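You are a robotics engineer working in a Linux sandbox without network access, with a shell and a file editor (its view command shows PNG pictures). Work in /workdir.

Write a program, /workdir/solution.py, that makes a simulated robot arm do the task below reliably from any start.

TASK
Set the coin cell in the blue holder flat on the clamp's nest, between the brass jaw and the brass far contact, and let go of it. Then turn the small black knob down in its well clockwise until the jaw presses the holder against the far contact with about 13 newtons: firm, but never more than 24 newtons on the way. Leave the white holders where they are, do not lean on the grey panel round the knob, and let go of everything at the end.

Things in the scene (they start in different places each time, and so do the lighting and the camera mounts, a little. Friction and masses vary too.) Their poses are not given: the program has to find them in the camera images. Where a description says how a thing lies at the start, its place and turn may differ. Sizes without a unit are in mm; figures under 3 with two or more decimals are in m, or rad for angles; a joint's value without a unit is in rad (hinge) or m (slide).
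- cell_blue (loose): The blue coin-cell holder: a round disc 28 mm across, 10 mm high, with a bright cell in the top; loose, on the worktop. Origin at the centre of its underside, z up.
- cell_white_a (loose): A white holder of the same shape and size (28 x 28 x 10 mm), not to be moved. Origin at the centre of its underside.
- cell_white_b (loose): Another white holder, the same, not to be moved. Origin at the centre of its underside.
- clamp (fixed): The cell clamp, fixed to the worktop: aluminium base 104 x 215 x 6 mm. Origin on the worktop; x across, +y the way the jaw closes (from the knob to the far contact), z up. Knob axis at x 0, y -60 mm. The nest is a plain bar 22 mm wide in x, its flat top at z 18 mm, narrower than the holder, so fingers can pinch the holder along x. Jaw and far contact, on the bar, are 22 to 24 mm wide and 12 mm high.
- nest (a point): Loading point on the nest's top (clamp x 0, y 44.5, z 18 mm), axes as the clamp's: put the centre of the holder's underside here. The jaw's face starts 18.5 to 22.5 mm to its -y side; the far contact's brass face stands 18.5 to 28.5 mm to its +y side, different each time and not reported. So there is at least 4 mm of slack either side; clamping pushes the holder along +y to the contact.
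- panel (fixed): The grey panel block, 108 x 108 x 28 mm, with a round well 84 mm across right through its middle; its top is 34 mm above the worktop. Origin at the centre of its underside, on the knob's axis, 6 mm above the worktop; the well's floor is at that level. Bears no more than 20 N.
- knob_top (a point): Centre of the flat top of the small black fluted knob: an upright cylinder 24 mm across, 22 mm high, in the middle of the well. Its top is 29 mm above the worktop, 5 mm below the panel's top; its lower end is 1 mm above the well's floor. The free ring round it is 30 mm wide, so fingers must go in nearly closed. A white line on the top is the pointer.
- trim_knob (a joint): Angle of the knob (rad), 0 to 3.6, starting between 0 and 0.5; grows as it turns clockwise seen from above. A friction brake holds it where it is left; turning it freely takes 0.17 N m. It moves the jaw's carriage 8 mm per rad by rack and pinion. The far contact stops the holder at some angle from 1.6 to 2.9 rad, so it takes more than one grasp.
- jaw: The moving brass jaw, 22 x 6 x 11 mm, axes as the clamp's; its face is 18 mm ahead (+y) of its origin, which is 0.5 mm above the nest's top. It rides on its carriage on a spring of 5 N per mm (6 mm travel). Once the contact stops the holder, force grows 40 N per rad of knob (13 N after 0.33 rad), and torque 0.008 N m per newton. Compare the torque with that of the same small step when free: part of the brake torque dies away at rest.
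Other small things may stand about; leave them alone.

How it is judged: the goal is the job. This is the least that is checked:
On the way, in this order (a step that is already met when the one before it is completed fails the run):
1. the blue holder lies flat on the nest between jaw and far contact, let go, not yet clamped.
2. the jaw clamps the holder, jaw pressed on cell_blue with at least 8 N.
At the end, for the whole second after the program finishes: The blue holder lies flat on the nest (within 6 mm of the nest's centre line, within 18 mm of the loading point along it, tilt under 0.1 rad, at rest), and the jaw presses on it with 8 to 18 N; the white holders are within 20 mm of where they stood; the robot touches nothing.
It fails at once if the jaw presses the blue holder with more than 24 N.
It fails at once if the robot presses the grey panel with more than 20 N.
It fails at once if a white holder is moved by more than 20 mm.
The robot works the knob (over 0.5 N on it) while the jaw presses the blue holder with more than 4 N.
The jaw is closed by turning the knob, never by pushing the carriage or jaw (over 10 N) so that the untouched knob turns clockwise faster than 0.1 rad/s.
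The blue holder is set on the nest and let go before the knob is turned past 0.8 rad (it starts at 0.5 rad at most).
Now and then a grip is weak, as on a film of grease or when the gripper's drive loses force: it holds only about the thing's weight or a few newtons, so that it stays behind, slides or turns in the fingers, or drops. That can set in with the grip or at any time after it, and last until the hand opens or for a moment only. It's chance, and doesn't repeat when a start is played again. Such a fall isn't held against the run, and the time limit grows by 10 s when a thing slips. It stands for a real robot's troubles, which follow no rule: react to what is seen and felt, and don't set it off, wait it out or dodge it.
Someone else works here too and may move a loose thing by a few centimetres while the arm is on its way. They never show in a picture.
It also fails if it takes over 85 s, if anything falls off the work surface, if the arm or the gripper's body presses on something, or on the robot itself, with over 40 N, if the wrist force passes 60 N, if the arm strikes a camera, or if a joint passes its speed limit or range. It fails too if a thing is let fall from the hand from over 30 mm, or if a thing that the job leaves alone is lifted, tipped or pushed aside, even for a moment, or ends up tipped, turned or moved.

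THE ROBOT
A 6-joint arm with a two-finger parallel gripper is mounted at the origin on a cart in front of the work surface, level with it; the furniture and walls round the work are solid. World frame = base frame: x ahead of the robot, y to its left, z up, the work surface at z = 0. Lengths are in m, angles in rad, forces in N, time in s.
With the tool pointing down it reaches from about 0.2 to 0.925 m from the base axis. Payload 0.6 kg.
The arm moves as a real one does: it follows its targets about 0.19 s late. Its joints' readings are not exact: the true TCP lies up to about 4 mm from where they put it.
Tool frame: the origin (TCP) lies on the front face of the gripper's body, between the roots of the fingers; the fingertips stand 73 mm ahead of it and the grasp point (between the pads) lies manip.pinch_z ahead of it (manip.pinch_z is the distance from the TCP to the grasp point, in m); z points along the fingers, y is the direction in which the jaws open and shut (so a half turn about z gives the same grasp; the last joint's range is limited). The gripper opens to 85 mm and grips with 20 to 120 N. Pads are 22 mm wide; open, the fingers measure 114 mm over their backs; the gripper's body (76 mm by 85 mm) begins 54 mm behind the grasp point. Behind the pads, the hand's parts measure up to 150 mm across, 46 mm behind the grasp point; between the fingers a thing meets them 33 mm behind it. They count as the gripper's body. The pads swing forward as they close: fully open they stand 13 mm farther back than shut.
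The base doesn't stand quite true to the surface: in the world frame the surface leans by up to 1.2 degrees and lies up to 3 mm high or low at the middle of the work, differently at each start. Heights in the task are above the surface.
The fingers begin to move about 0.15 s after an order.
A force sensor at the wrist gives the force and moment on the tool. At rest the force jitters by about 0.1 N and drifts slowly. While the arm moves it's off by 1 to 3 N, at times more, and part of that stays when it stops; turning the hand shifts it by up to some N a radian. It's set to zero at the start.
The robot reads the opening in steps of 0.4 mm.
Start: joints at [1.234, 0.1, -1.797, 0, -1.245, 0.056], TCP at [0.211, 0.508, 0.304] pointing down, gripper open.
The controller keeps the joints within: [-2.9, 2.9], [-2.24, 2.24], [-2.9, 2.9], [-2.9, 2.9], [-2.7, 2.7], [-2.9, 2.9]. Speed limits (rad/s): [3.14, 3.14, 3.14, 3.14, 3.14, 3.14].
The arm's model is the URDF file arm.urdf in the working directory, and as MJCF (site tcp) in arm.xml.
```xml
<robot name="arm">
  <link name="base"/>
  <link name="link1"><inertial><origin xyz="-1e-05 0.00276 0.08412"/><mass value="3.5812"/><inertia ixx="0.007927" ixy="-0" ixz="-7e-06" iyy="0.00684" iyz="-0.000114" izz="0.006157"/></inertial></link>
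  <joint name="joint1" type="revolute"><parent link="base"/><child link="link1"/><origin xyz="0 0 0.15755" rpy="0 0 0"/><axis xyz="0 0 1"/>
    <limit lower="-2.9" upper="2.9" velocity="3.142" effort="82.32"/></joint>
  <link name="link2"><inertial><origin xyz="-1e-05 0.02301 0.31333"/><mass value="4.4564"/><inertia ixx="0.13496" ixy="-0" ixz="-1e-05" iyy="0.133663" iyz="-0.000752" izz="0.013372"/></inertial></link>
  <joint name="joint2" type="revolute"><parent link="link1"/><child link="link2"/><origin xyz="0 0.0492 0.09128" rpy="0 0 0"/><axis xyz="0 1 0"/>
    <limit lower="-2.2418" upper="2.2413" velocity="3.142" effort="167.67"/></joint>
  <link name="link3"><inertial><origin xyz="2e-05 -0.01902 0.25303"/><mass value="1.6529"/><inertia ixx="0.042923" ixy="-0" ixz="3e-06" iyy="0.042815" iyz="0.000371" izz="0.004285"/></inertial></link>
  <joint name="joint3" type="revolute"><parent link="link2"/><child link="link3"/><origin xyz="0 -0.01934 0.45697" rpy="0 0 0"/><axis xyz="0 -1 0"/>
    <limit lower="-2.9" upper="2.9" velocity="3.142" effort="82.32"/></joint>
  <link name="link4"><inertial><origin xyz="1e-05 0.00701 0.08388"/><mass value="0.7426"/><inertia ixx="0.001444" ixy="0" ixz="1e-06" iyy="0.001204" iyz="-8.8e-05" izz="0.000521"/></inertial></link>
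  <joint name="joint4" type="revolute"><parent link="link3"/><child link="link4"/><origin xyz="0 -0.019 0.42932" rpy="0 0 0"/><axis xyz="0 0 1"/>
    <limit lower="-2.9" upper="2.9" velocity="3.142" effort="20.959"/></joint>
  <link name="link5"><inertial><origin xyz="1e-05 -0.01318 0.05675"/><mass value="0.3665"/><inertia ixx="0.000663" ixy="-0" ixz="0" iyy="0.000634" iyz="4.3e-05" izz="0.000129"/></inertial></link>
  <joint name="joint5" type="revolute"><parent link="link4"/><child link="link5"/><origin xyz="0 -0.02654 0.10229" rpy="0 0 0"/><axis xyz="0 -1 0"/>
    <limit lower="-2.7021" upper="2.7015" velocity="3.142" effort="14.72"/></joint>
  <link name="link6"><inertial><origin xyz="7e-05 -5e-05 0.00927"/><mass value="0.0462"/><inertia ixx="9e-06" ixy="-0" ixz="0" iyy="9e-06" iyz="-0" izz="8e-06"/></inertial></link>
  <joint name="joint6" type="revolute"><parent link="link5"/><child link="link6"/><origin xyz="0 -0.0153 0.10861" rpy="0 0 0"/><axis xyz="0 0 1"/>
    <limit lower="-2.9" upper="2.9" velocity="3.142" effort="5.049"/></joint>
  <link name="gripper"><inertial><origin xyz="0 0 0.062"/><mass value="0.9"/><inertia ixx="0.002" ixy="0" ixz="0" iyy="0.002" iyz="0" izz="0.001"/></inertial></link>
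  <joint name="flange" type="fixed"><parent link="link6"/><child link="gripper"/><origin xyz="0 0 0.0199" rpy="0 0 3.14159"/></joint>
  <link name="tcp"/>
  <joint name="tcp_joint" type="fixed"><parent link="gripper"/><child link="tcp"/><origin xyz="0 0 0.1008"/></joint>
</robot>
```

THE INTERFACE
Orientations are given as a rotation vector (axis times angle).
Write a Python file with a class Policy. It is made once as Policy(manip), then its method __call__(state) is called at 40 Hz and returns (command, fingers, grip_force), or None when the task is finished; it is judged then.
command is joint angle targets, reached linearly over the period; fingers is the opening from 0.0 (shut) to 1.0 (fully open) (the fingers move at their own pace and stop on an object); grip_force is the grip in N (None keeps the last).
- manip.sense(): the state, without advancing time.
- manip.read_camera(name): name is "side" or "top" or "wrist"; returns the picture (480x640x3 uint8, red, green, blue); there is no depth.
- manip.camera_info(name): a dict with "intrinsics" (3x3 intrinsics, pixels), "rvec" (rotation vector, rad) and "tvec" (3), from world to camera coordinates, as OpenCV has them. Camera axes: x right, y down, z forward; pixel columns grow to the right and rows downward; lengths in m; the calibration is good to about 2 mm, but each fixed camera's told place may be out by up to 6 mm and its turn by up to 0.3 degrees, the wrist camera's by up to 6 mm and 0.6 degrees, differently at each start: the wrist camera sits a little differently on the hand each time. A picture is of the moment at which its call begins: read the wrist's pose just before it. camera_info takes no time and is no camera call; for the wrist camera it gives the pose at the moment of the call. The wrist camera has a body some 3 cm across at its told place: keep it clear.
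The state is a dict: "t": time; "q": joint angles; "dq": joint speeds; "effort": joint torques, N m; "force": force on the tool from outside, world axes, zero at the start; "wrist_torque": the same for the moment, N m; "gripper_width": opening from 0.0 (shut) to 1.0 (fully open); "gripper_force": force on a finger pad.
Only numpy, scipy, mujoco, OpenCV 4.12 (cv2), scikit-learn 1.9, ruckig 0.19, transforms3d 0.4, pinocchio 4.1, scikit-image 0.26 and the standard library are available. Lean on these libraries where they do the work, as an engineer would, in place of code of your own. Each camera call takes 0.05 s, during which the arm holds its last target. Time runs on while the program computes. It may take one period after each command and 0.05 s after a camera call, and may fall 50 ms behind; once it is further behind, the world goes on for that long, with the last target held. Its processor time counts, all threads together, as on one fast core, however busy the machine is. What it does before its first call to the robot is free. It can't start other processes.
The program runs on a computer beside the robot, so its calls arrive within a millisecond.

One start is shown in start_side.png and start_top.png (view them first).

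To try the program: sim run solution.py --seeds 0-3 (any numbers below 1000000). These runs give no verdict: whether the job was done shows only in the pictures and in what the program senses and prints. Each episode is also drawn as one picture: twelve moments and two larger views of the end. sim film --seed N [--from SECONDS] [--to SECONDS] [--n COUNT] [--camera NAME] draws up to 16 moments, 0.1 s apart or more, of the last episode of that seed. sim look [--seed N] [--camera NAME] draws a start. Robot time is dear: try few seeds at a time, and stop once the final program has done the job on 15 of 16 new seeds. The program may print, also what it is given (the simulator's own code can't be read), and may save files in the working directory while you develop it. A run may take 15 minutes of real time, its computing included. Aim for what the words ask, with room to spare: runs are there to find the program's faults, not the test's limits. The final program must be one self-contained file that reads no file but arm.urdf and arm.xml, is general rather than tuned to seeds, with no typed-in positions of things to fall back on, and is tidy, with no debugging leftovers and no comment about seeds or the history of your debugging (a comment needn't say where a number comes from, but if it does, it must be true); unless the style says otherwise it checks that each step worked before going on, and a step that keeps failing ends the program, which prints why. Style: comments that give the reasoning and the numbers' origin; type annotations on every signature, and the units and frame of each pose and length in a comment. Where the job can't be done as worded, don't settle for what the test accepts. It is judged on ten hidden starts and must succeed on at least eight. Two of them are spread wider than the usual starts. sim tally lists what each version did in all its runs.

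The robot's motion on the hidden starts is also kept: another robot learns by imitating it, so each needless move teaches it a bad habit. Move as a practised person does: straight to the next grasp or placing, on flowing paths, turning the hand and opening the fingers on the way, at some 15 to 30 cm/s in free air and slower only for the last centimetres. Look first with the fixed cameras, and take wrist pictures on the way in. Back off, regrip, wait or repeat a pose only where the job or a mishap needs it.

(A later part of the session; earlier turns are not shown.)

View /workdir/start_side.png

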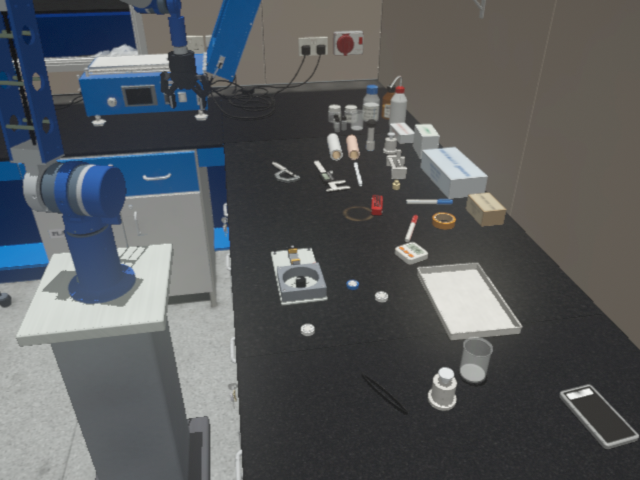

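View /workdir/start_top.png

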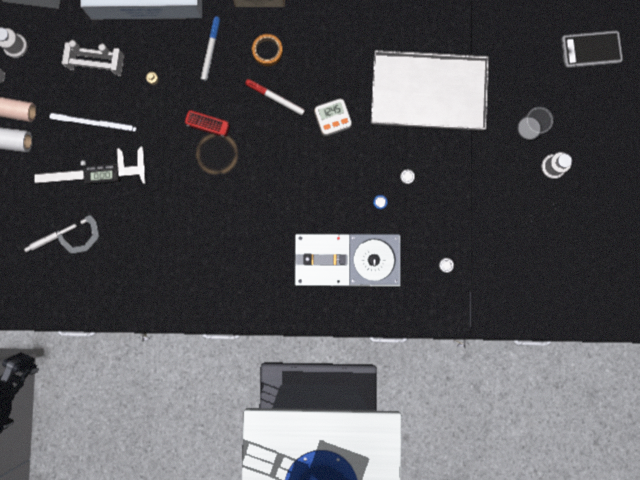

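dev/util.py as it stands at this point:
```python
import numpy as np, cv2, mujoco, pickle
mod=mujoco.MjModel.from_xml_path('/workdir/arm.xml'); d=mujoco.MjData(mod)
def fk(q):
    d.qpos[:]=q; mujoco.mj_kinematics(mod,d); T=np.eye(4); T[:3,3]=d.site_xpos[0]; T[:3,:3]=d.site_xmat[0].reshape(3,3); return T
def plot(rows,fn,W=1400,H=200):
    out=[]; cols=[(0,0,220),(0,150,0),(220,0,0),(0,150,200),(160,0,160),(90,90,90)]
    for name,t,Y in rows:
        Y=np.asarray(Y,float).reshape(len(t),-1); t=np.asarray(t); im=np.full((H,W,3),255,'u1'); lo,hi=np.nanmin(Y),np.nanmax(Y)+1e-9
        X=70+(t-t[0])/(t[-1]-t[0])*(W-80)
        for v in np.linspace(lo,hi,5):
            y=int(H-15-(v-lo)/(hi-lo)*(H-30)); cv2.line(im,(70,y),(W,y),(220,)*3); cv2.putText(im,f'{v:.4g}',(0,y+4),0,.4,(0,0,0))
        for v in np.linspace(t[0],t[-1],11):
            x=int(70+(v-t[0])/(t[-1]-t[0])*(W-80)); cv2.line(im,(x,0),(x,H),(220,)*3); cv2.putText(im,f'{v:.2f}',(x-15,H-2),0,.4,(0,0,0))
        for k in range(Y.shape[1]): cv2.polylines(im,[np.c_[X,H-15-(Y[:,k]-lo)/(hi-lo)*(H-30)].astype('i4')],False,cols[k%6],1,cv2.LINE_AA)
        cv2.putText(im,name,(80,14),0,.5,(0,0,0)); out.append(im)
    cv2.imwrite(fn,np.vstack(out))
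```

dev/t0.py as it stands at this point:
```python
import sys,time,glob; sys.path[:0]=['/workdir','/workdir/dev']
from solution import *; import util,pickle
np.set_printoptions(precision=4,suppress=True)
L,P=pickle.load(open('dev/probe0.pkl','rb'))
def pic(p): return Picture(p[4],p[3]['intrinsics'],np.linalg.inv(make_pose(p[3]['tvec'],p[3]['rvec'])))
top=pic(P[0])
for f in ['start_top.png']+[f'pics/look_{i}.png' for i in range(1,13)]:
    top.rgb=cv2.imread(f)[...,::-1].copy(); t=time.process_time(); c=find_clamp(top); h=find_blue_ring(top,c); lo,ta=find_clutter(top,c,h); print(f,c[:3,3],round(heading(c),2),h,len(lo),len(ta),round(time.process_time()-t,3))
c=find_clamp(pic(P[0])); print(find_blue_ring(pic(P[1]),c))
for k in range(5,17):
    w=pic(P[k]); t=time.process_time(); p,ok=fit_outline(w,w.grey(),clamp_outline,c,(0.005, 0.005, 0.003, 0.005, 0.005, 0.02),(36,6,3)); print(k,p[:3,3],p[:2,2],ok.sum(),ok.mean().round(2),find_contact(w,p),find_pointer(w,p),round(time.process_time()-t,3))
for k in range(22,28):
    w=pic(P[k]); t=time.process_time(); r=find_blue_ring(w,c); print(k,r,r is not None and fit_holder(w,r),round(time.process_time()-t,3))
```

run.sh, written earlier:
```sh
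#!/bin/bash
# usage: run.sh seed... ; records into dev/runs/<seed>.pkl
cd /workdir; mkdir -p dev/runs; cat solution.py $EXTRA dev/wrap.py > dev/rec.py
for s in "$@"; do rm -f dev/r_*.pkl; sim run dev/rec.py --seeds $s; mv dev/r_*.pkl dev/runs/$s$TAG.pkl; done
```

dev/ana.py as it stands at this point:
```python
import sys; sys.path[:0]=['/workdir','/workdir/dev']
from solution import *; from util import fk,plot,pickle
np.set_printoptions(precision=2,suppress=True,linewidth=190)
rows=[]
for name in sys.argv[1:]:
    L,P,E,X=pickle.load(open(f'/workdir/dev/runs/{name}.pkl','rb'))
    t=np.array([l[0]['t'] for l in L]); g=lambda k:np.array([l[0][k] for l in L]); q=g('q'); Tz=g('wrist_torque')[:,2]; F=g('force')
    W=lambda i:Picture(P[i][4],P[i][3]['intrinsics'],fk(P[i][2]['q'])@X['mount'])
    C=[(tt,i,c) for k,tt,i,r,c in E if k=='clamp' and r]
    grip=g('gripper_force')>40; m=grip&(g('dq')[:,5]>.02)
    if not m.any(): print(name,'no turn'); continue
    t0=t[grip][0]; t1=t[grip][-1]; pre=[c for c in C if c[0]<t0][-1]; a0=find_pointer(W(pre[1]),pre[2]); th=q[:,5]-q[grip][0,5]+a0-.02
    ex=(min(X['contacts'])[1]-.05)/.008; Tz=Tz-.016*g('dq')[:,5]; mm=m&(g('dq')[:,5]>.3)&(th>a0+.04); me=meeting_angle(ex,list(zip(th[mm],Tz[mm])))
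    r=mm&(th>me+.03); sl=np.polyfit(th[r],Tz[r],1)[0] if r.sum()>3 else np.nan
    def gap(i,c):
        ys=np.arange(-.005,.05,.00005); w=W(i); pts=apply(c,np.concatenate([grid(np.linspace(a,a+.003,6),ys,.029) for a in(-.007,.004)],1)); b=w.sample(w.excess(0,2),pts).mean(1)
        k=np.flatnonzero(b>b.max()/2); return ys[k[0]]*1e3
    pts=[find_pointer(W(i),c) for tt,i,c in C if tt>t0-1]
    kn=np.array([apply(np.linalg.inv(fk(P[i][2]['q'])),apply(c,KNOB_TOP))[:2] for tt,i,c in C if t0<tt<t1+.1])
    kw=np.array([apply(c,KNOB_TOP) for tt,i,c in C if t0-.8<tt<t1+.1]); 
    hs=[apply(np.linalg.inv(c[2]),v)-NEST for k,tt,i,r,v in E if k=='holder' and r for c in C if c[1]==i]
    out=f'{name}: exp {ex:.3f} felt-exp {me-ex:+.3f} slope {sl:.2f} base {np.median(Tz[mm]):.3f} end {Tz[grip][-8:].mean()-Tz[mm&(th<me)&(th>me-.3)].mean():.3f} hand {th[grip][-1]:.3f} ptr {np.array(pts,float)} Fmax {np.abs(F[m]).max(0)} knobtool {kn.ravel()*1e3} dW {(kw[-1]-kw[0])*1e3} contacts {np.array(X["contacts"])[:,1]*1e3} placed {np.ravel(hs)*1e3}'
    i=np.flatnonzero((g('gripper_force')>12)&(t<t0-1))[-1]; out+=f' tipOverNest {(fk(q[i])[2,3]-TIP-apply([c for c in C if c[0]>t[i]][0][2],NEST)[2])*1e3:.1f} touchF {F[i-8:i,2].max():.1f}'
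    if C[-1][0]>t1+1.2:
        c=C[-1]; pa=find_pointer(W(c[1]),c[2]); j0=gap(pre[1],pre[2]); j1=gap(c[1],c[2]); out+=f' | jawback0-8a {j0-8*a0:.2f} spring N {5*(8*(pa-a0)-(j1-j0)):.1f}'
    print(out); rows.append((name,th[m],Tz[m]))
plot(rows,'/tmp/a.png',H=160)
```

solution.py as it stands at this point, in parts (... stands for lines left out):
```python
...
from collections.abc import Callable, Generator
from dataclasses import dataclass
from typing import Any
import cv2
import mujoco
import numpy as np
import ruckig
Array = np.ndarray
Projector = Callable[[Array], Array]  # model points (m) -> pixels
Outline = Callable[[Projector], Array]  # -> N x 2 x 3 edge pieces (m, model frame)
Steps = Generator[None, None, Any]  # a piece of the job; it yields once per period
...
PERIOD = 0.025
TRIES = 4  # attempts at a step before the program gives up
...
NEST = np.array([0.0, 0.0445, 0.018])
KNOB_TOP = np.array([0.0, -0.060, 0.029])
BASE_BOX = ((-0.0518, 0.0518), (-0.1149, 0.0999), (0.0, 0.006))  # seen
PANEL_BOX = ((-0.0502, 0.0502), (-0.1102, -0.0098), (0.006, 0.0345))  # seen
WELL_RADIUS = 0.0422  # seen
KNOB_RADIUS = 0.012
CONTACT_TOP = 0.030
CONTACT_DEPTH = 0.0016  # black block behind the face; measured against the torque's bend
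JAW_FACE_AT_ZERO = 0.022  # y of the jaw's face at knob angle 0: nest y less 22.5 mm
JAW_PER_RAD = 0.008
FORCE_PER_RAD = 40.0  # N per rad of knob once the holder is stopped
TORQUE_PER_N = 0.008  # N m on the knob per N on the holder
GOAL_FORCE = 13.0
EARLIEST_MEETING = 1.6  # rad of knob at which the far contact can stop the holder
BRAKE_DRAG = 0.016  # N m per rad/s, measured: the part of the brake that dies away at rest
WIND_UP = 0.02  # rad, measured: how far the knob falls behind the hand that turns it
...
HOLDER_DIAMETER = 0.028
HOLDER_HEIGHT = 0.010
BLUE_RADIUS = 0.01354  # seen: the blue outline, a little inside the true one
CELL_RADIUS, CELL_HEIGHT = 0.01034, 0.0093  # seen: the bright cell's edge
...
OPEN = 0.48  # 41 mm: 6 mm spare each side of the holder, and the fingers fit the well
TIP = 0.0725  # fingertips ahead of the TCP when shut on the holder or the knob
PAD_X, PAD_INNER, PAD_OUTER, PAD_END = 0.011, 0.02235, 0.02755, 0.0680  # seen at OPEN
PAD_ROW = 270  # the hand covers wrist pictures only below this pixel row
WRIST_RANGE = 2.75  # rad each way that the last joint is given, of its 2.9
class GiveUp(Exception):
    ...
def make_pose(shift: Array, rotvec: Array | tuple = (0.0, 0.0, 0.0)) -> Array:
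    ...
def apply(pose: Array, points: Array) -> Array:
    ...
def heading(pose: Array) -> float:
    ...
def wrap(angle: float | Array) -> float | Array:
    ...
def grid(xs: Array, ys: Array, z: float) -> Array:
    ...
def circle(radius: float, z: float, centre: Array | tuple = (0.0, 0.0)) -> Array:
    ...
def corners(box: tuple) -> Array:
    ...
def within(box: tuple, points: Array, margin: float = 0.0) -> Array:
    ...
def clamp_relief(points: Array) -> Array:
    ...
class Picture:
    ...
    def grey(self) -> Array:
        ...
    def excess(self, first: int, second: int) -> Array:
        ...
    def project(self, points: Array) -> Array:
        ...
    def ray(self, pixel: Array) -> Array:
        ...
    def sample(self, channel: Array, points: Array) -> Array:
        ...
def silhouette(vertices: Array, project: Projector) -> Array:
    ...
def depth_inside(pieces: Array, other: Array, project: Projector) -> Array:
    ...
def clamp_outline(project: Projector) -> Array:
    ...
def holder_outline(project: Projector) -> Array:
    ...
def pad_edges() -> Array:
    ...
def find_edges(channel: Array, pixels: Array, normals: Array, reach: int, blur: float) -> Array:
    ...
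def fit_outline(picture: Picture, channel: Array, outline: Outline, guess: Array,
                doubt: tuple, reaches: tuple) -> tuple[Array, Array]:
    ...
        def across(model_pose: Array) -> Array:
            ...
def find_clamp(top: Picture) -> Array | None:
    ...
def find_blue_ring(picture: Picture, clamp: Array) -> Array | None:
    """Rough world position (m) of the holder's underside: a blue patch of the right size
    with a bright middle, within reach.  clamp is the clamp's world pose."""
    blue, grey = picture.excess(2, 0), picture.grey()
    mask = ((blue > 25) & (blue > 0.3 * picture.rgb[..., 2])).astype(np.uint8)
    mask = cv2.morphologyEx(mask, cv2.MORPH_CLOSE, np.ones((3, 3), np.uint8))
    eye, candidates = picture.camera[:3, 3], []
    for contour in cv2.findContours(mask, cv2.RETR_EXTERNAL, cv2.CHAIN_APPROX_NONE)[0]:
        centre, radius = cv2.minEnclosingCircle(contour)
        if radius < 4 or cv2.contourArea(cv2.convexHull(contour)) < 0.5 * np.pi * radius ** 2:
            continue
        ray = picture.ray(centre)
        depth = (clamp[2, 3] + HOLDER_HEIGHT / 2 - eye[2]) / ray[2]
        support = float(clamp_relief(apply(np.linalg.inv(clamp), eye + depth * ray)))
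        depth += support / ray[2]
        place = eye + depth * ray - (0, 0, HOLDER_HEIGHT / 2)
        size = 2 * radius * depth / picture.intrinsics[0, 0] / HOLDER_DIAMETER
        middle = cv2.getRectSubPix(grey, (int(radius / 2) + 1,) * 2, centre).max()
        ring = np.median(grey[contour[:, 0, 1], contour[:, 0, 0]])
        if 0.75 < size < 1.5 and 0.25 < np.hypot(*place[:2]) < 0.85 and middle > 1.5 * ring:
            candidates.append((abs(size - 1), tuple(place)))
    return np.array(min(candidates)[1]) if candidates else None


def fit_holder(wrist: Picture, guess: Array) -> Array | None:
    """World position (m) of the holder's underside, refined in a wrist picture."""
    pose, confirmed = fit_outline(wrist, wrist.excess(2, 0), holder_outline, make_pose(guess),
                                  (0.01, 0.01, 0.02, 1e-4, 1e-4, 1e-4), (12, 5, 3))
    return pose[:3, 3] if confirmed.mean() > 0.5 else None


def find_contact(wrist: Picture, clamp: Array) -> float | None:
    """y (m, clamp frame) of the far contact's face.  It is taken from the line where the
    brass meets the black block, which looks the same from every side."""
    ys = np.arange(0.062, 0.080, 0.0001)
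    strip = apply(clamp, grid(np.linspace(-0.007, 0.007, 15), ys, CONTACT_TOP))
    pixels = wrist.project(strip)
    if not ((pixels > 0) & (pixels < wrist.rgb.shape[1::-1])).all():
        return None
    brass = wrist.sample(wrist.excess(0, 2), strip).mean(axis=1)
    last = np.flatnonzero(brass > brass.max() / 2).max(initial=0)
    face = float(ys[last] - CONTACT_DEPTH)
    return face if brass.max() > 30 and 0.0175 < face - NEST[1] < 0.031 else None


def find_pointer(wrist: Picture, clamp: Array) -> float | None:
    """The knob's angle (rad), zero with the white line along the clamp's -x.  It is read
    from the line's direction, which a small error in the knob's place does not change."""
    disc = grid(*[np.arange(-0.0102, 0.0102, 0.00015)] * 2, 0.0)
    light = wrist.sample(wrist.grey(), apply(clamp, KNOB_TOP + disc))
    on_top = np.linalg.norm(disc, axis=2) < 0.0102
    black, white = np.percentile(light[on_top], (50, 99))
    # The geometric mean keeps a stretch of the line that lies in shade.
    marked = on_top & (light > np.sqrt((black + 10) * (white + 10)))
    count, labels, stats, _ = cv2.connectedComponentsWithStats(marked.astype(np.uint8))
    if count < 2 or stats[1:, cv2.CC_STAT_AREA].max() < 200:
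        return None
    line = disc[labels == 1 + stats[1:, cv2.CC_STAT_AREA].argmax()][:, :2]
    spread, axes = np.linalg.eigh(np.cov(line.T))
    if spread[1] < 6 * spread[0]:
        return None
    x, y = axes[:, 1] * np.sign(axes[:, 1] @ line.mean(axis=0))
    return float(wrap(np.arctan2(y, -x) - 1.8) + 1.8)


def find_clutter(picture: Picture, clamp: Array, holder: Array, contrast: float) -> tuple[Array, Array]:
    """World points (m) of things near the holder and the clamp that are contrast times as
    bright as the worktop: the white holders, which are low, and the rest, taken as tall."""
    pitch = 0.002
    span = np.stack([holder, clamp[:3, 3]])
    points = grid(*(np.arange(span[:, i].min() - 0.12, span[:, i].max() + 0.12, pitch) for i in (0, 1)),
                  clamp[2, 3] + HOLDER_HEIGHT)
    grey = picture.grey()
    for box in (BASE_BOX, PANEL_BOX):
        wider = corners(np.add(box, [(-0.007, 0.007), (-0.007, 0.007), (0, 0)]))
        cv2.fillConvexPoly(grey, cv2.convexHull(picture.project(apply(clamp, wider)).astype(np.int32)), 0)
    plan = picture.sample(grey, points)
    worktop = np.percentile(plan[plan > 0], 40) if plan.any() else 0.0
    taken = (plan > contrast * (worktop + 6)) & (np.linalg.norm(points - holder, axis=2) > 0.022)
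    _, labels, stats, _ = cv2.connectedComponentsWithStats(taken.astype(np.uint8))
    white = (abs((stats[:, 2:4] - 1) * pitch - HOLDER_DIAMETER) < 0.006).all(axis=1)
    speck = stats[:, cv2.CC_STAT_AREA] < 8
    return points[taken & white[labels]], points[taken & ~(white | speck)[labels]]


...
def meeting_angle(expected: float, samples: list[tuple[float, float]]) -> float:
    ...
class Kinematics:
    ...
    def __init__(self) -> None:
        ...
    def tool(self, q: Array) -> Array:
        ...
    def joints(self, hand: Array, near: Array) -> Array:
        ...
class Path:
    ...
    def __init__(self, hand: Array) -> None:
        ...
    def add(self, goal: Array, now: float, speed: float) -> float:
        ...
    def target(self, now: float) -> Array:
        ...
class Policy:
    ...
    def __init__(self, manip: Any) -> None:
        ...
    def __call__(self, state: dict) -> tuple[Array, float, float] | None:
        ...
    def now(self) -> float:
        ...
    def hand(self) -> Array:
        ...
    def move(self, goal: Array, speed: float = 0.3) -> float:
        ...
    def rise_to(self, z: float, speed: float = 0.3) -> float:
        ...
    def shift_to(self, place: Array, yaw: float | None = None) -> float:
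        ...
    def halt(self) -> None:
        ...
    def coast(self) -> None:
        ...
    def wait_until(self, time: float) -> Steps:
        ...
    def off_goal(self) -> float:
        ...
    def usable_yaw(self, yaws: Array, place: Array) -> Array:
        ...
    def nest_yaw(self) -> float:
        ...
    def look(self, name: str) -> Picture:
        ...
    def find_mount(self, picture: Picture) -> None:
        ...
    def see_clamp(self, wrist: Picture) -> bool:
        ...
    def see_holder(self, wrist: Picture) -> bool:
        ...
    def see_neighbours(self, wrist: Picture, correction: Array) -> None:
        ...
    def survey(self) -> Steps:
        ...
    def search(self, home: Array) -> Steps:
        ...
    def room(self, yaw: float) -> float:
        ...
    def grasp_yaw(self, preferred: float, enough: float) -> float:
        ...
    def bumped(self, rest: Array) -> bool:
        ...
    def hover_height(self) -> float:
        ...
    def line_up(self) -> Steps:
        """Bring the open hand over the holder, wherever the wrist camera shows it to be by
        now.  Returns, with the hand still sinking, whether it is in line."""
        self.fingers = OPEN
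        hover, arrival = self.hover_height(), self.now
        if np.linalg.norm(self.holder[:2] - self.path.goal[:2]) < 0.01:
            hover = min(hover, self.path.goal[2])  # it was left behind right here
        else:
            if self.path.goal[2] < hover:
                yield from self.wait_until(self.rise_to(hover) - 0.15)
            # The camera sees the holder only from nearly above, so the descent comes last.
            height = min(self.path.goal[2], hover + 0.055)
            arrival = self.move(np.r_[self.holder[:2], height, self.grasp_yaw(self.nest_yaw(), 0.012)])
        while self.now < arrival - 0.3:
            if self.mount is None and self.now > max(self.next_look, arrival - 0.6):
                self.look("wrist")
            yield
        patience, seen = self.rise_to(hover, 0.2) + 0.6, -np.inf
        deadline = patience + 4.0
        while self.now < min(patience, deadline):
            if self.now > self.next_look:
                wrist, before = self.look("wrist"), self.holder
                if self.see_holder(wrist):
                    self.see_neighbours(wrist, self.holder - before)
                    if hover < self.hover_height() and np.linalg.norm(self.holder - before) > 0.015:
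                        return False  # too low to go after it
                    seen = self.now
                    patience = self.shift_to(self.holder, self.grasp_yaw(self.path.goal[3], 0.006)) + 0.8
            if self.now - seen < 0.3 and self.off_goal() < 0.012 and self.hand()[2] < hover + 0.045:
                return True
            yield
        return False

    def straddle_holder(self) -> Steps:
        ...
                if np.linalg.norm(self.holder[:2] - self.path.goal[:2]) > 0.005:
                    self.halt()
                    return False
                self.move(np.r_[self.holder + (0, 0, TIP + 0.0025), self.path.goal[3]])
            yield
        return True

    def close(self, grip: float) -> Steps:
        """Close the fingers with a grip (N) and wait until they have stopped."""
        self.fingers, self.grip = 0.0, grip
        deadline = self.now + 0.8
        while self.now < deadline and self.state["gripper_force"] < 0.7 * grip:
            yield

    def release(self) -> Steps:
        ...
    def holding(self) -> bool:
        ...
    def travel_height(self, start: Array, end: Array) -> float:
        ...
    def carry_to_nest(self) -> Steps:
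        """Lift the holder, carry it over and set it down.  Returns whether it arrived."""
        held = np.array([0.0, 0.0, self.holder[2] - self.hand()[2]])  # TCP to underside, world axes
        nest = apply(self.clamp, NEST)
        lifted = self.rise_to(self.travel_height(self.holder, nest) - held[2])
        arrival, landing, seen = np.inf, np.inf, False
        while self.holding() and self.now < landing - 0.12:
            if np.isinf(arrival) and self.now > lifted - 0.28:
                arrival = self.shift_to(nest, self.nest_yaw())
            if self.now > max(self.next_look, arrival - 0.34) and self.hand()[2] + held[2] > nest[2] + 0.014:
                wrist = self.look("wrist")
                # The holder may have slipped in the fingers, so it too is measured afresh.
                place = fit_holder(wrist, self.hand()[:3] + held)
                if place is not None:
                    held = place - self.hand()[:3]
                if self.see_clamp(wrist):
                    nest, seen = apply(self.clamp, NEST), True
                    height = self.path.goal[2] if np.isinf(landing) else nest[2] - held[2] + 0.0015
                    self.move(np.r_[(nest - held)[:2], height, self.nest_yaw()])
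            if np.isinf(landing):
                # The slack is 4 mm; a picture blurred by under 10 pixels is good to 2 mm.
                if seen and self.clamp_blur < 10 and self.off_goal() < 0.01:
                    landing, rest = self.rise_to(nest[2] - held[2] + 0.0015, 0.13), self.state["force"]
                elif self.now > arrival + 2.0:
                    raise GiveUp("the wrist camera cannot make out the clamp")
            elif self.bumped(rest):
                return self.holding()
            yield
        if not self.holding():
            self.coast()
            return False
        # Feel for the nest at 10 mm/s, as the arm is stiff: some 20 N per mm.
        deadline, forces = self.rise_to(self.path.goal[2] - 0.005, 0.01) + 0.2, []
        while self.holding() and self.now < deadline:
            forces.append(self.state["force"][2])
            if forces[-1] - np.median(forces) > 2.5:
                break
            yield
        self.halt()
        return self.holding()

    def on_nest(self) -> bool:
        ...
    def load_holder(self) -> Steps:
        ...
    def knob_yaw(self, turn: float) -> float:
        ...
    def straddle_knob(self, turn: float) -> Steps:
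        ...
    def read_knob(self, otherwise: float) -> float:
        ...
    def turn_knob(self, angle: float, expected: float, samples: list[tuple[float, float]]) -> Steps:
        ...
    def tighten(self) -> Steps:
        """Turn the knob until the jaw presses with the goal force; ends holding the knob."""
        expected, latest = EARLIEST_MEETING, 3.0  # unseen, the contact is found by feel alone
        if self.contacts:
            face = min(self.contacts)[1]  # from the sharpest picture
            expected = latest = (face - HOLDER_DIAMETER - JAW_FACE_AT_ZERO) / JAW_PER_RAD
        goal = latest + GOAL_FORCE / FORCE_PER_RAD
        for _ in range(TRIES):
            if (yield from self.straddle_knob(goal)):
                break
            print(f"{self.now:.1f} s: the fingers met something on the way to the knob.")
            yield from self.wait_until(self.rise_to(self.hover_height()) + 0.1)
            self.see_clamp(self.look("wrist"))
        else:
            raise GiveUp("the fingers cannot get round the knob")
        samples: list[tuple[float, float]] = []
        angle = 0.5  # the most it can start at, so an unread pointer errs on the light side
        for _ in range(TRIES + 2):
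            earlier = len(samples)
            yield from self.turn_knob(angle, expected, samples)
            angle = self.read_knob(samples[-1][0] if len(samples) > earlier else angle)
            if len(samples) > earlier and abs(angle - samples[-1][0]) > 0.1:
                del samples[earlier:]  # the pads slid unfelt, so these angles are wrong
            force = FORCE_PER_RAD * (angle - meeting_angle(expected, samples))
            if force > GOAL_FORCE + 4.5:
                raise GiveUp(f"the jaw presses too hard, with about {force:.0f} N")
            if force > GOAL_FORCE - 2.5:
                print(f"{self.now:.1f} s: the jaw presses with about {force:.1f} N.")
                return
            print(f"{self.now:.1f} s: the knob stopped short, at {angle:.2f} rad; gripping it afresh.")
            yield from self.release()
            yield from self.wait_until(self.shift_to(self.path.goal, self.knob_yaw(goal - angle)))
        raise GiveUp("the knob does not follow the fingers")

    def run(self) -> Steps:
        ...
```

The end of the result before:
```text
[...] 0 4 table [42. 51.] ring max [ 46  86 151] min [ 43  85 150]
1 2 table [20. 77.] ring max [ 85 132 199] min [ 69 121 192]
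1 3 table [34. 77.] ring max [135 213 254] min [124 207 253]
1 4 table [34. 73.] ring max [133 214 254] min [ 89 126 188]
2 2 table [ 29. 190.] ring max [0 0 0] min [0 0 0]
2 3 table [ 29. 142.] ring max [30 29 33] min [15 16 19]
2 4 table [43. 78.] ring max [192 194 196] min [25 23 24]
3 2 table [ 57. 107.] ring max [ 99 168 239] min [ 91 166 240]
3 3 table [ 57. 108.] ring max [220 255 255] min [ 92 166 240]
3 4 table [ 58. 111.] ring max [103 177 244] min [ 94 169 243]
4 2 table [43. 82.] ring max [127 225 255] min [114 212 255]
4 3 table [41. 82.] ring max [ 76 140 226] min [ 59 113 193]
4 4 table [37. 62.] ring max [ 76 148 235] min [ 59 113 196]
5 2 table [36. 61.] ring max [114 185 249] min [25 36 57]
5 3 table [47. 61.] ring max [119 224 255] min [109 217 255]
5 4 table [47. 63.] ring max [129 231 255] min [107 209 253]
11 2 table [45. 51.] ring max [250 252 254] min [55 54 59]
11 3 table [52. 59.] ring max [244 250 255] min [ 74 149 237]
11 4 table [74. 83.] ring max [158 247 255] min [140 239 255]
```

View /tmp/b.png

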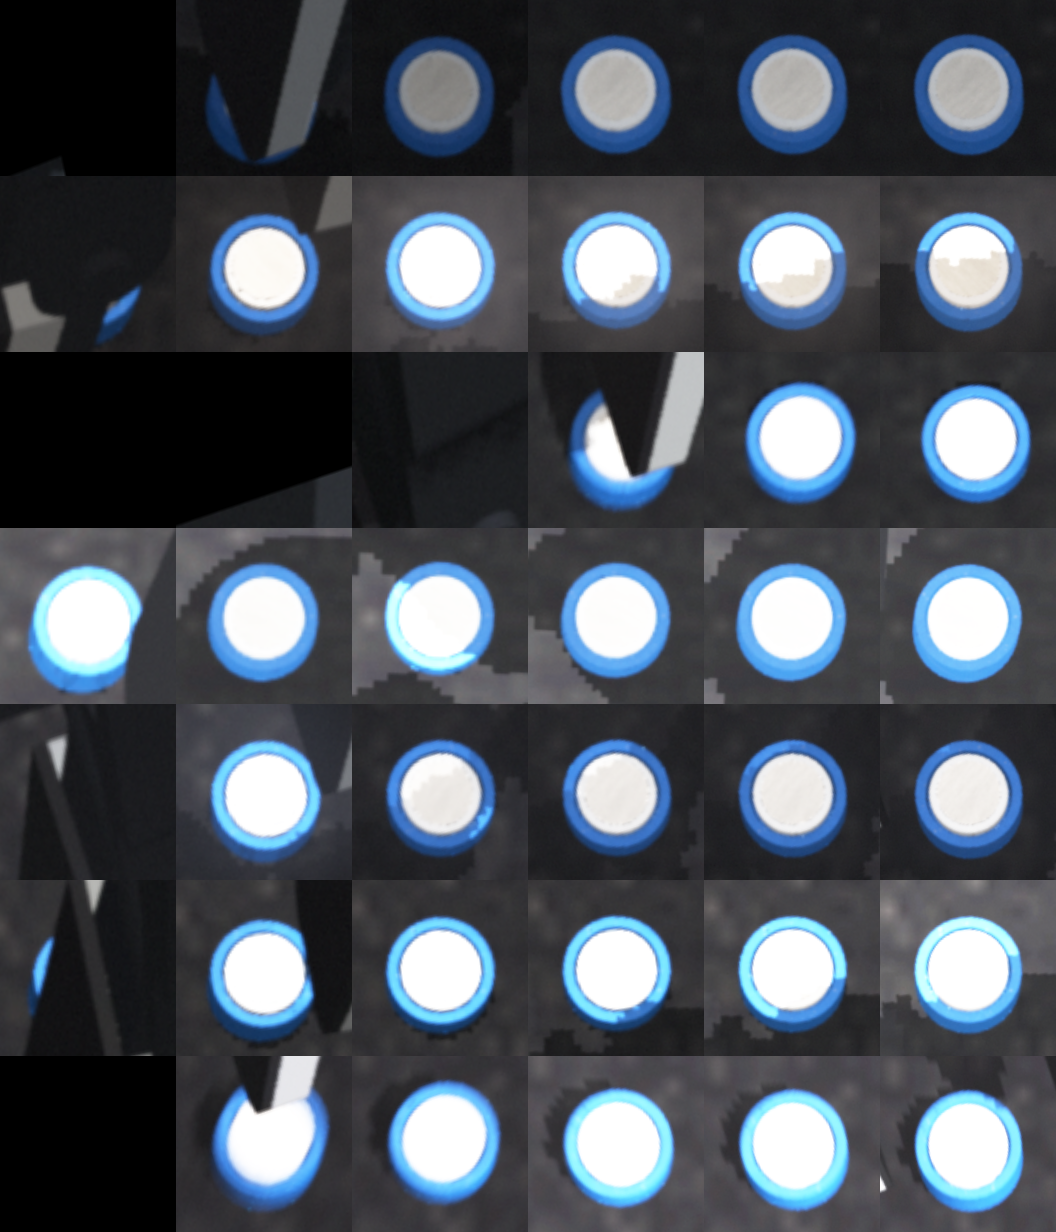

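```bash
cd /workdir; python - <<'E'
s=open('solution.py').read()
def between(a,b,new):
    global s
    i=s.index(a); j=s.index(b,i) if b else len(s); s=s[:i]+new+s[j:]
def rep(a,b):
    global s
    assert a in s,a; s=s.replace(a,b)
rep("CONTACT_DEPTH = 0.0016  # black block behind the face; measured against the torque's bend\n","CLAMPED_SPAN = 0.0293  # jaw's face to the far contact's black block as the torque starts\n#                        to climb: the holder and the brass; measured\n")
between("def find_contact","def find_pointer",'''def find_contact(wrist: Picture, clamp: Array) -> float | None:
    """y (m, clamp frame) of the line on the far contact's top where the brass meets the
    black block.  Unlike the brass face, that line looks the same from every side."""
    ys = np.arange(0.062, 0.080, 0.0001)
    strip = apply(clamp, grid(np.linspace(-0.007, 0.007, 15), ys, CONTACT_TOP))
    pixels = wrist.project(strip)
    if not ((pixels > 0) & (pixels < wrist.rgb.shape[1::-1])).all():
        return None
    brass = wrist.sample(wrist.excess(0, 2), strip).mean(axis=1)
    line = float(ys[np.flatnonzero(brass > brass.max() / 2).max(initial=0)])
    return line if brass.max() > 30 and ys[20] < line < ys[-20] else None


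''')
rep("""            face = min(self.contacts)[1]  # from the sharpest picture
            expected = latest = (face - HOLDER_DIAMETER - JAW_FACE_AT_ZERO) / JAW_PER_RAD""","""            block = min(self.contacts)[1]  # from the sharpest picture
            expected = latest = (block - CLAMPED_SPAN - JAW_FACE_AT_ZERO) / JAW_PER_RAD""")
rep('''a blue patch of the right size
    with a bright middle, within reach.''','''a blue patch of the right size
    with the cell in its middle, within reach.''')
rep("""    blue, grey = picture.excess(2, 0), picture.grey()
    mask = ((blue > 25) & (blue > 0.3 * picture.rgb[..., 2])).astype(np.uint8)
""","""    blue = picture.excess(2, 0)
    # Lenient, as exposure for the dark worktop can wash the ring out to a pale cyan.
    mask = (blue > 14 + picture.rgb[..., 2] // 6).astype(np.uint8)
""")
rep("""        middle = cv2.getRectSubPix(grey, (int(radius / 2) + 1,) * 2, centre).max()
        ring = np.median(grey[contour[:, 0, 1], contour[:, 0, 0]])
        if 0.75 < size < 1.5 and 0.25 < np.hypot(*place[:2]) < 0.85 and middle > 1.5 * ring:
""","""        middle = cv2.getRectSubPix(picture.rgb, (int(radius / 2) + 1,) * 2, centre).reshape(-1, 3)
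        red, _, brightest = middle[middle[:, 0].argmax()]
        has_cell = red > max(60, 0.75 * brightest)
        if has_cell and 0.75 < size < 1.5 and 0.25 < np.hypot(*place[:2]) < 0.85:
""")
rep("(plan > contrast * (worktop + 6))","(plan > min(contrast * (worktop + 6), 200))")
between("        while self.now < arrival - 0.3:\n","    def close(",'''        yield from self.wait_until(arrival - 0.6)
        patience, seen, sinking = arrival + 0.9, -np.inf, False
        while self.now < min(patience, arrival + 5.0):
            if not sinking and self.now > arrival - 0.35:
                sinking = True
                self.rise_to(hover, 0.2)
            if self.now > self.next_look:
                wrist, before = self.look("wrist"), self.holder
                if self.see_holder(wrist):
                    self.see_neighbours(wrist, self.holder - before)
                    if hover < self.hover_height() and np.linalg.norm(self.holder - before) > 0.015:
                        return False  # too low to go after it
                    lined_up = self.shift_to(self.holder, self.grasp_yaw(self.path.goal[3], 0.006))
                    patience, seen = max(patience, lined_up + 0.8), self.now
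            if sinking and self.now - seen < 0.3 and self.off_goal() < 0.012 and self.hand()[2] < hover + 0.045:
                return True
            yield
        return False

    def straddle_holder(self) -> Steps:
        """Lower the fingers round the holder, watching it; returns whether they got there."""
        # The tips stop 1.8 mm short of its underside, which glare makes seem higher if anything.
        stand_off = np.array([0.0, 0.0, TIP + 0.0018])
        rest, landing = self.state["force"], self.rise_to((self.holder + stand_off)[2], 0.15)
        while self.now < landing - 0.05:
            if self.bumped(rest):
                return False
            above = self.hand()[2] - TIP - self.holder[2]
            if self.now > self.next_look and above > 0.02 and self.see_holder(self.look("wrist")):
                # The lower the hand, the less of a shift it can still follow.
                if np.linalg.norm(self.holder[:2] - self.path.goal[:2]) > max(0.005, (above - 0.015) / 4):
                    self.halt()
                    return False
                self.move(np.r_[self.holder + stand_off, self.path.goal[3]])
            yield
        return True

''')
rep("arrival - 0.34) and self.hand()[2] + held[2]","arrival - 0.27) and self.hand()[2] + held[2]")
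s=s.replace("held[2] + 0.0015","held[2] + 0.001")
open('solution.py','w').write(s)
s=open('dev/ana.py').read(); rep("[1]-.05)/.008","[1]-.0513)/.008"); open('dev/ana.py','w').write(s)
E
cat > dev/t6.py <<'E'
import sys,pickle; sys.path[:0]=['.','dev']
from solution import *; from util import fk
np.set_printoptions(precision=1,suppress=True,linewidth=190)
for s in (0,1,3,4,5,11):
  L,P,E,X=pickle.load(open(f'dev/runs/{s}.pkl','rb')); H=[e for e in E if e[0]=='holder' and e[3] and e[1]<4.2]; h=H[-1][4]; c=X['clamp']
  for i in sorted({1,H[0][2],H[-1][2]}):
    o=[]
    for gain,tint in ((1,1),(.5,1),(1.6,1),(2.3,1),(1,1.15),(1,.85)):
      im=(P[i][4]*gain*np.array([1/tint,1,tint])).clip(0,255).astype('u1'); w=Picture(im,P[i][3]['intrinsics'],fk(P[i][2]['q'])@X['mount'])
      r=find_blue_ring(w,c); f=None if r is None else fit_holder(w,r); o.append('no ring' if r is None else 'no fit' if f is None else str((f-h)*1e3))
    print(s,i,o)
top=Picture(P[0][4],P[0][3]['intrinsics'],np.linalg.inv(make_pose(P[0][3]['tvec'],P[0][3]['rvec'])))
E
python dev/t6.py; python dev/t0.py | head -14
```

```text
0 1 ['no ring', 'no ring', 'no ring', 'no ring', 'no ring', 'no ring']
0 3 ['[-0.3  0.7  0.3]', '[-0.3  0.7  0.3]', '[-0.3  0.7  0.3]', '[-0.3  0.7  0.3]', '[-0.3  0.9  0.9]', '[-0.3  1.3  1.8]']
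0 6 ['[-0.  0.  0.]', '[-0.  0.  0.]', '[-0.  -0.  -0.1]', '[0.1 0.7 1.5]', '[0.  0.1 0.2]', '[0.  0.3 0.7]']
1 1 ['no ring', 'no ring', 'no ring', 'no ring', 'no ring', 'no ring']
1 2 ['[ 0.1  0.6 -0.5]', '[ 0.1  0.6 -0.5]', '[ 0.1  0.6 -0.3]', '[-0.1  1.8  2.5]', '[ 0.1  0.7 -0.4]', '[ 0.2  0.2 -1.3]']
1 6 ['[-0.  -0.  -0.9]', '[-0.  -0.  -0.9]', '[ 0.   0.2 -0.2]', '[0.1 0.9 1.5]', '[-0.   0.  -0.8]', '[ 0.   0.1 -0.5]']
3 1 ['[-0.3  1.9  2.1]', '[-0.3  2.   2.1]', 'no fit', 'no fit', '[-0.4  2.2  2.6]', '[-0.1  1.2  1. ]']
3 2 ['[-0.1  0.5  0.6]', '[-0.1  0.5  0.6]', '[-0.5  1.9  5.4]', '[-0.9  3.1  9.3]', '[-0.1  0.5  0.6]', '[-0.2  0.9  2. ]']
3 6 ['[-0.  -0.  -0.8]', '[-0.   0.  -0.8]', '[-0.2  0.9  1.3]', '[-0.3  1.4  2.7]', '[-0.   0.1 -0.6]', '[-0.1  0.2 -0.4]']
4 1 ['no ring', 'no ring', 'no ring', 'no ring', 'no fit', 'no ring']
4 2 ['[0.4 0.5 0.1]', '[0.4 0.4 0. ]', '[0.3 1.8 3.3]', '[0.  3.  6.5]', 'no fit', '[0.4 0.8 0.9]']
4 6 ['[-0.  -0.  -0.8]', '[-0.  -0.  -0.8]', '[-0.   0.1 -0.5]', '[0.1 0.6 0.9]', '[-0.   0.1 -0.6]', '[ 0.   0.1 -0.5]']
5 1 ['no ring', 'no ring', 'no ring', 'no ring', 'no ring', 'no ring']
5 3 ['[ 0.2  0.1 -0.9]', '[ 0.2  0.1 -0.9]', '[0.1 0.7 1.1]', '[-0.1  1.6  4.3]', '[ 0.2 -0.2 -2. ]', '[ 0.1  0.4 -0. ]']
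5 6 ['[ 0.  -0.  -0.7]', '[ 0.  -0.  -0.7]', '[-0.   0.7  1.1]', '[0.  1.4 3.3]', 'no fit', '[ 0.   0.2 -0.3]']
11 1 ['no ring', 'no ring', 'no ring', 'no ring', 'no ring', 'no ring']
11 3 ['[0.9 0.5 7.5]', '[0.9 0.5 7.5]', '[ 0.7  1.8 11.8]', 'no fit', '[0.9 0.6 7.9]', '[0.9 0.2 6.8]']
11 6 ['[-0. -0. -0.]', '[-0.  -0.  -0.1]', '[0.1 0.8 1.8]', '[0.2 1.2 2.8]', '[0.  0.1 0.3]', '[-0.  -0.1 -0.1]']
Traceback (most recent call last):
  File "/workdir/dev/t0.py", line 8, in <module>
    top.rgb=cv2.imread(f)[...,::-1].copy(); t=time.process_time(); c=find_clamp(top); h=find_blue_ring(top,c); lo,ta=find_clutter(top,c,h); print(f,c[:3,3],round(heading(c),2),h,len(lo),len(ta),round(time.process_time()-t,3))
                                                                                                                     ~~~~~~~~~~~~^^^^^^^^^
TypeError: find_clutter() missing 1 required positional argument: 'contrast'
```

```bash
cd /workdir; python - <<'E'
s=open('solution.py').read()
a='''    blue = picture.excess(2, 0)
    # Lenient, as exposure for the dark worktop can wash the ring out to a pale cyan.
    mask = (blue > 14 + picture.rgb[..., 2] // 6).astype(np.uint8)
'''
b='''    # Most of a picture is neutral, which gives the light's tint.  The test is lenient, as
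    # exposure for the dark worktop can wash the ring out to a pale cyan.
    usual = np.median(picture.rgb[::16, ::16], axis=(0, 1)) + 1
    tint = max(1.0, usual[2] / usual[0])
    mask = (cv2.addWeighted(picture.rgb[..., 2], 0.84, picture.rgb[..., 0], -tint, 0) > 12).astype(np.uint8)
'''
assert a in s; s=s.replace(a,b)
s=s.replace("""        red, _, brightest = middle[middle[:, 0].argmax()]
        has_cell = red > max(60, 0.75 * brightest)""","""        red, _, blue = middle[middle[:, 0].argmax()]
        has_cell = red * tint > max(60, 0.75 * blue)""")
open('solution.py','w').write(s)
E
sed -i 's/find_clutter(top,c,h)/find_clutter(top,c,h,1.4)/' dev/t0.py; python dev/t6.py | grep -v "^[0-9]* 1 " | grep -c "no "; python dev/t0.py | head -14
cat > dev/inj.py <<'E'

_cfg=eval(open('/workdir/dev/inj.cfg').read())
class Policy(Policy):
    _d=None; _k=None; _q0=None
    def __call__(s,st):
        r=super().__call__(st)
        if r is None: return r
        q,f,g=r; t=st['t']
        if 'drop' in _cfg:
            if s._d is None and f==0 and g<30 and st['gripper_force']>10 and s.hand()[2]>.11 and np.linalg.norm(s.hand()[:2]-apply(s.clamp,NEST)[:2])<_cfg['drop']: s._d=t; print('inject drop',t)
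            if s._d is not None and t<s._d+.125 and f==0: f=.37
        if 'slip' in _cfg:
            if g>40 and s._q0 is None and st['gripper_force']>40: s._q0=st['q'][5]
            if s._k is None and s._q0 is not None and st['q'][5]-s._q0>_cfg['slip']: s._k=t; print('inject slip',t)
            if s._k is not None and t<s._k+_cfg['for'] and f==0: f=.3
        return q,f,g
E
cat dev/after.py dev/inj.py > dev/both.py
export EXTRA=dev/both.py TAG=i
echo "{'drop':.22,'slip':.8,'for':.6}" > dev/inj.cfg; dev/run.sh 6
echo "{'drop':.05,'slip':2.0,'for':.15}" > dev/inj.cfg; dev/run.sh 1
echo "{'drop':.135,'slip':1.5,'for':.4}" > dev/inj.cfg; dev/run.sh 5
```

```text
1
start_top.png [ 0.4755 -0.0321 -0.    ] -0.01 [ 0.5954 -0.1069 -0.    ] 213 16 0.103
pics/look_1.png [0.4874 0.1399 0.    ] -0.34 [ 0.4899 -0.0589  0.    ] 0 0 0.088
pics/look_2.png [0.5954 0.1734 0.    ] 0.32 [0.5404 0.0054 0.    ] 0 553 0.087
pics/look_3.png [ 0.5623  0.1265 -0.    ] -0.26 [ 0.443  -0.1156 -0.    ] 414 678 0.091
pics/look_4.png [ 0.5829  0.1952 -0.    ] 0.07 [ 0.5827 -0.2677 -0.    ] 416 289 0.09
pics/look_5.png [0.5787 0.0688 0.    ] -0.27 [ 0.4026 -0.1962  0.    ] 417 2051 0.09
pics/look_6.png [ 0.5917  0.142  -0.    ] -0.13 [ 0.4909 -0.1046 -0.    ] 396 535 0.099
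pics/look_7.png [ 0.5685  0.2048 -0.    ] -0.11 [ 0.6159 -0.1277 -0.    ] 192 500 0.109
pics/look_8.png [0.5182 0.234  0.    ] -0.17 [ 0.4954 -0.1478  0.    ] 204 453 0.091
pics/look_9.png [ 0.4847  0.0912 -0.    ] 0.23 [ 0.5043 -0.1137 -0.    ] 413 0 0.091
pics/look_10.png [ 0.6298  0.0809 -0.    ] 0.18 [ 0.5686 -0.2275 -0.    ] 410 677 0.091
pics/look_11.png [ 0.5308  0.0316 -0.    ] -0.22 [ 0.537  -0.1555 -0.    ] 199 141 0.09
pics/look_12.png [0.4221 0.2157 0.    ] -0.34 [ 0.518  -0.1499  0.    ] 422 537 0.09
[ 0.484  -0.0574  0.    ]
seed 6: ran (23.57 s)
  peaks (forces smoothed over 0.04 s; joint_speed as a share of its limit): {'wrist_N': 7.8, 'joint_speed': 0.45}
  printed:
    4.6 s: the holder is not in the fingers.
    inject drop 7.525
    7.9 s: the holder is not in the fingers.
    inject slip 14.95
    15.2 s: the knob stopped short, at 1.06 rad; gripping it afresh.
    18.4 s: the jaw presses with about 13.0 N.
    @ 22.23
seed 6 drawn, picture: /workdir/pics/film_12_6.png
1 run
seed 1: ran (21.57 s)
  peaks (forces smoothed over 0.04 s; joint_speed as a share of its limit): {'wrist_N': 8.09, 'joint_speed': 0.44}
  printed:
    4.1 s: the holder is not in the fingers.
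    inject drop 7.05
    7.5 s: the holder is not in the fingers.
    inject slip 14.775
    15.0 s: the knob stopped short, at 2.48 rad; gripping it afresh.
    16.7 s: the jaw presses with about 13.0 N.
    @ 20.23
seed 1 drawn, picture: /workdir/pics/film_13_1.png
1 run
seed 5: ran (14.52 s)
  peaks (forces smoothed over 0.04 s; joint_speed as a share of its limit): {'wrist_N': 4.42, 'joint_speed': 0.26}
  printed:
    inject drop 5.35
    5.8 s: the holder is not in the fingers.
    Giving up: no camera shows the blue holder, cell upwards, within reach.
    @ 13.18
seed 5 drawn, picture: /workdir/pics/film_14_5.png
1 run
```

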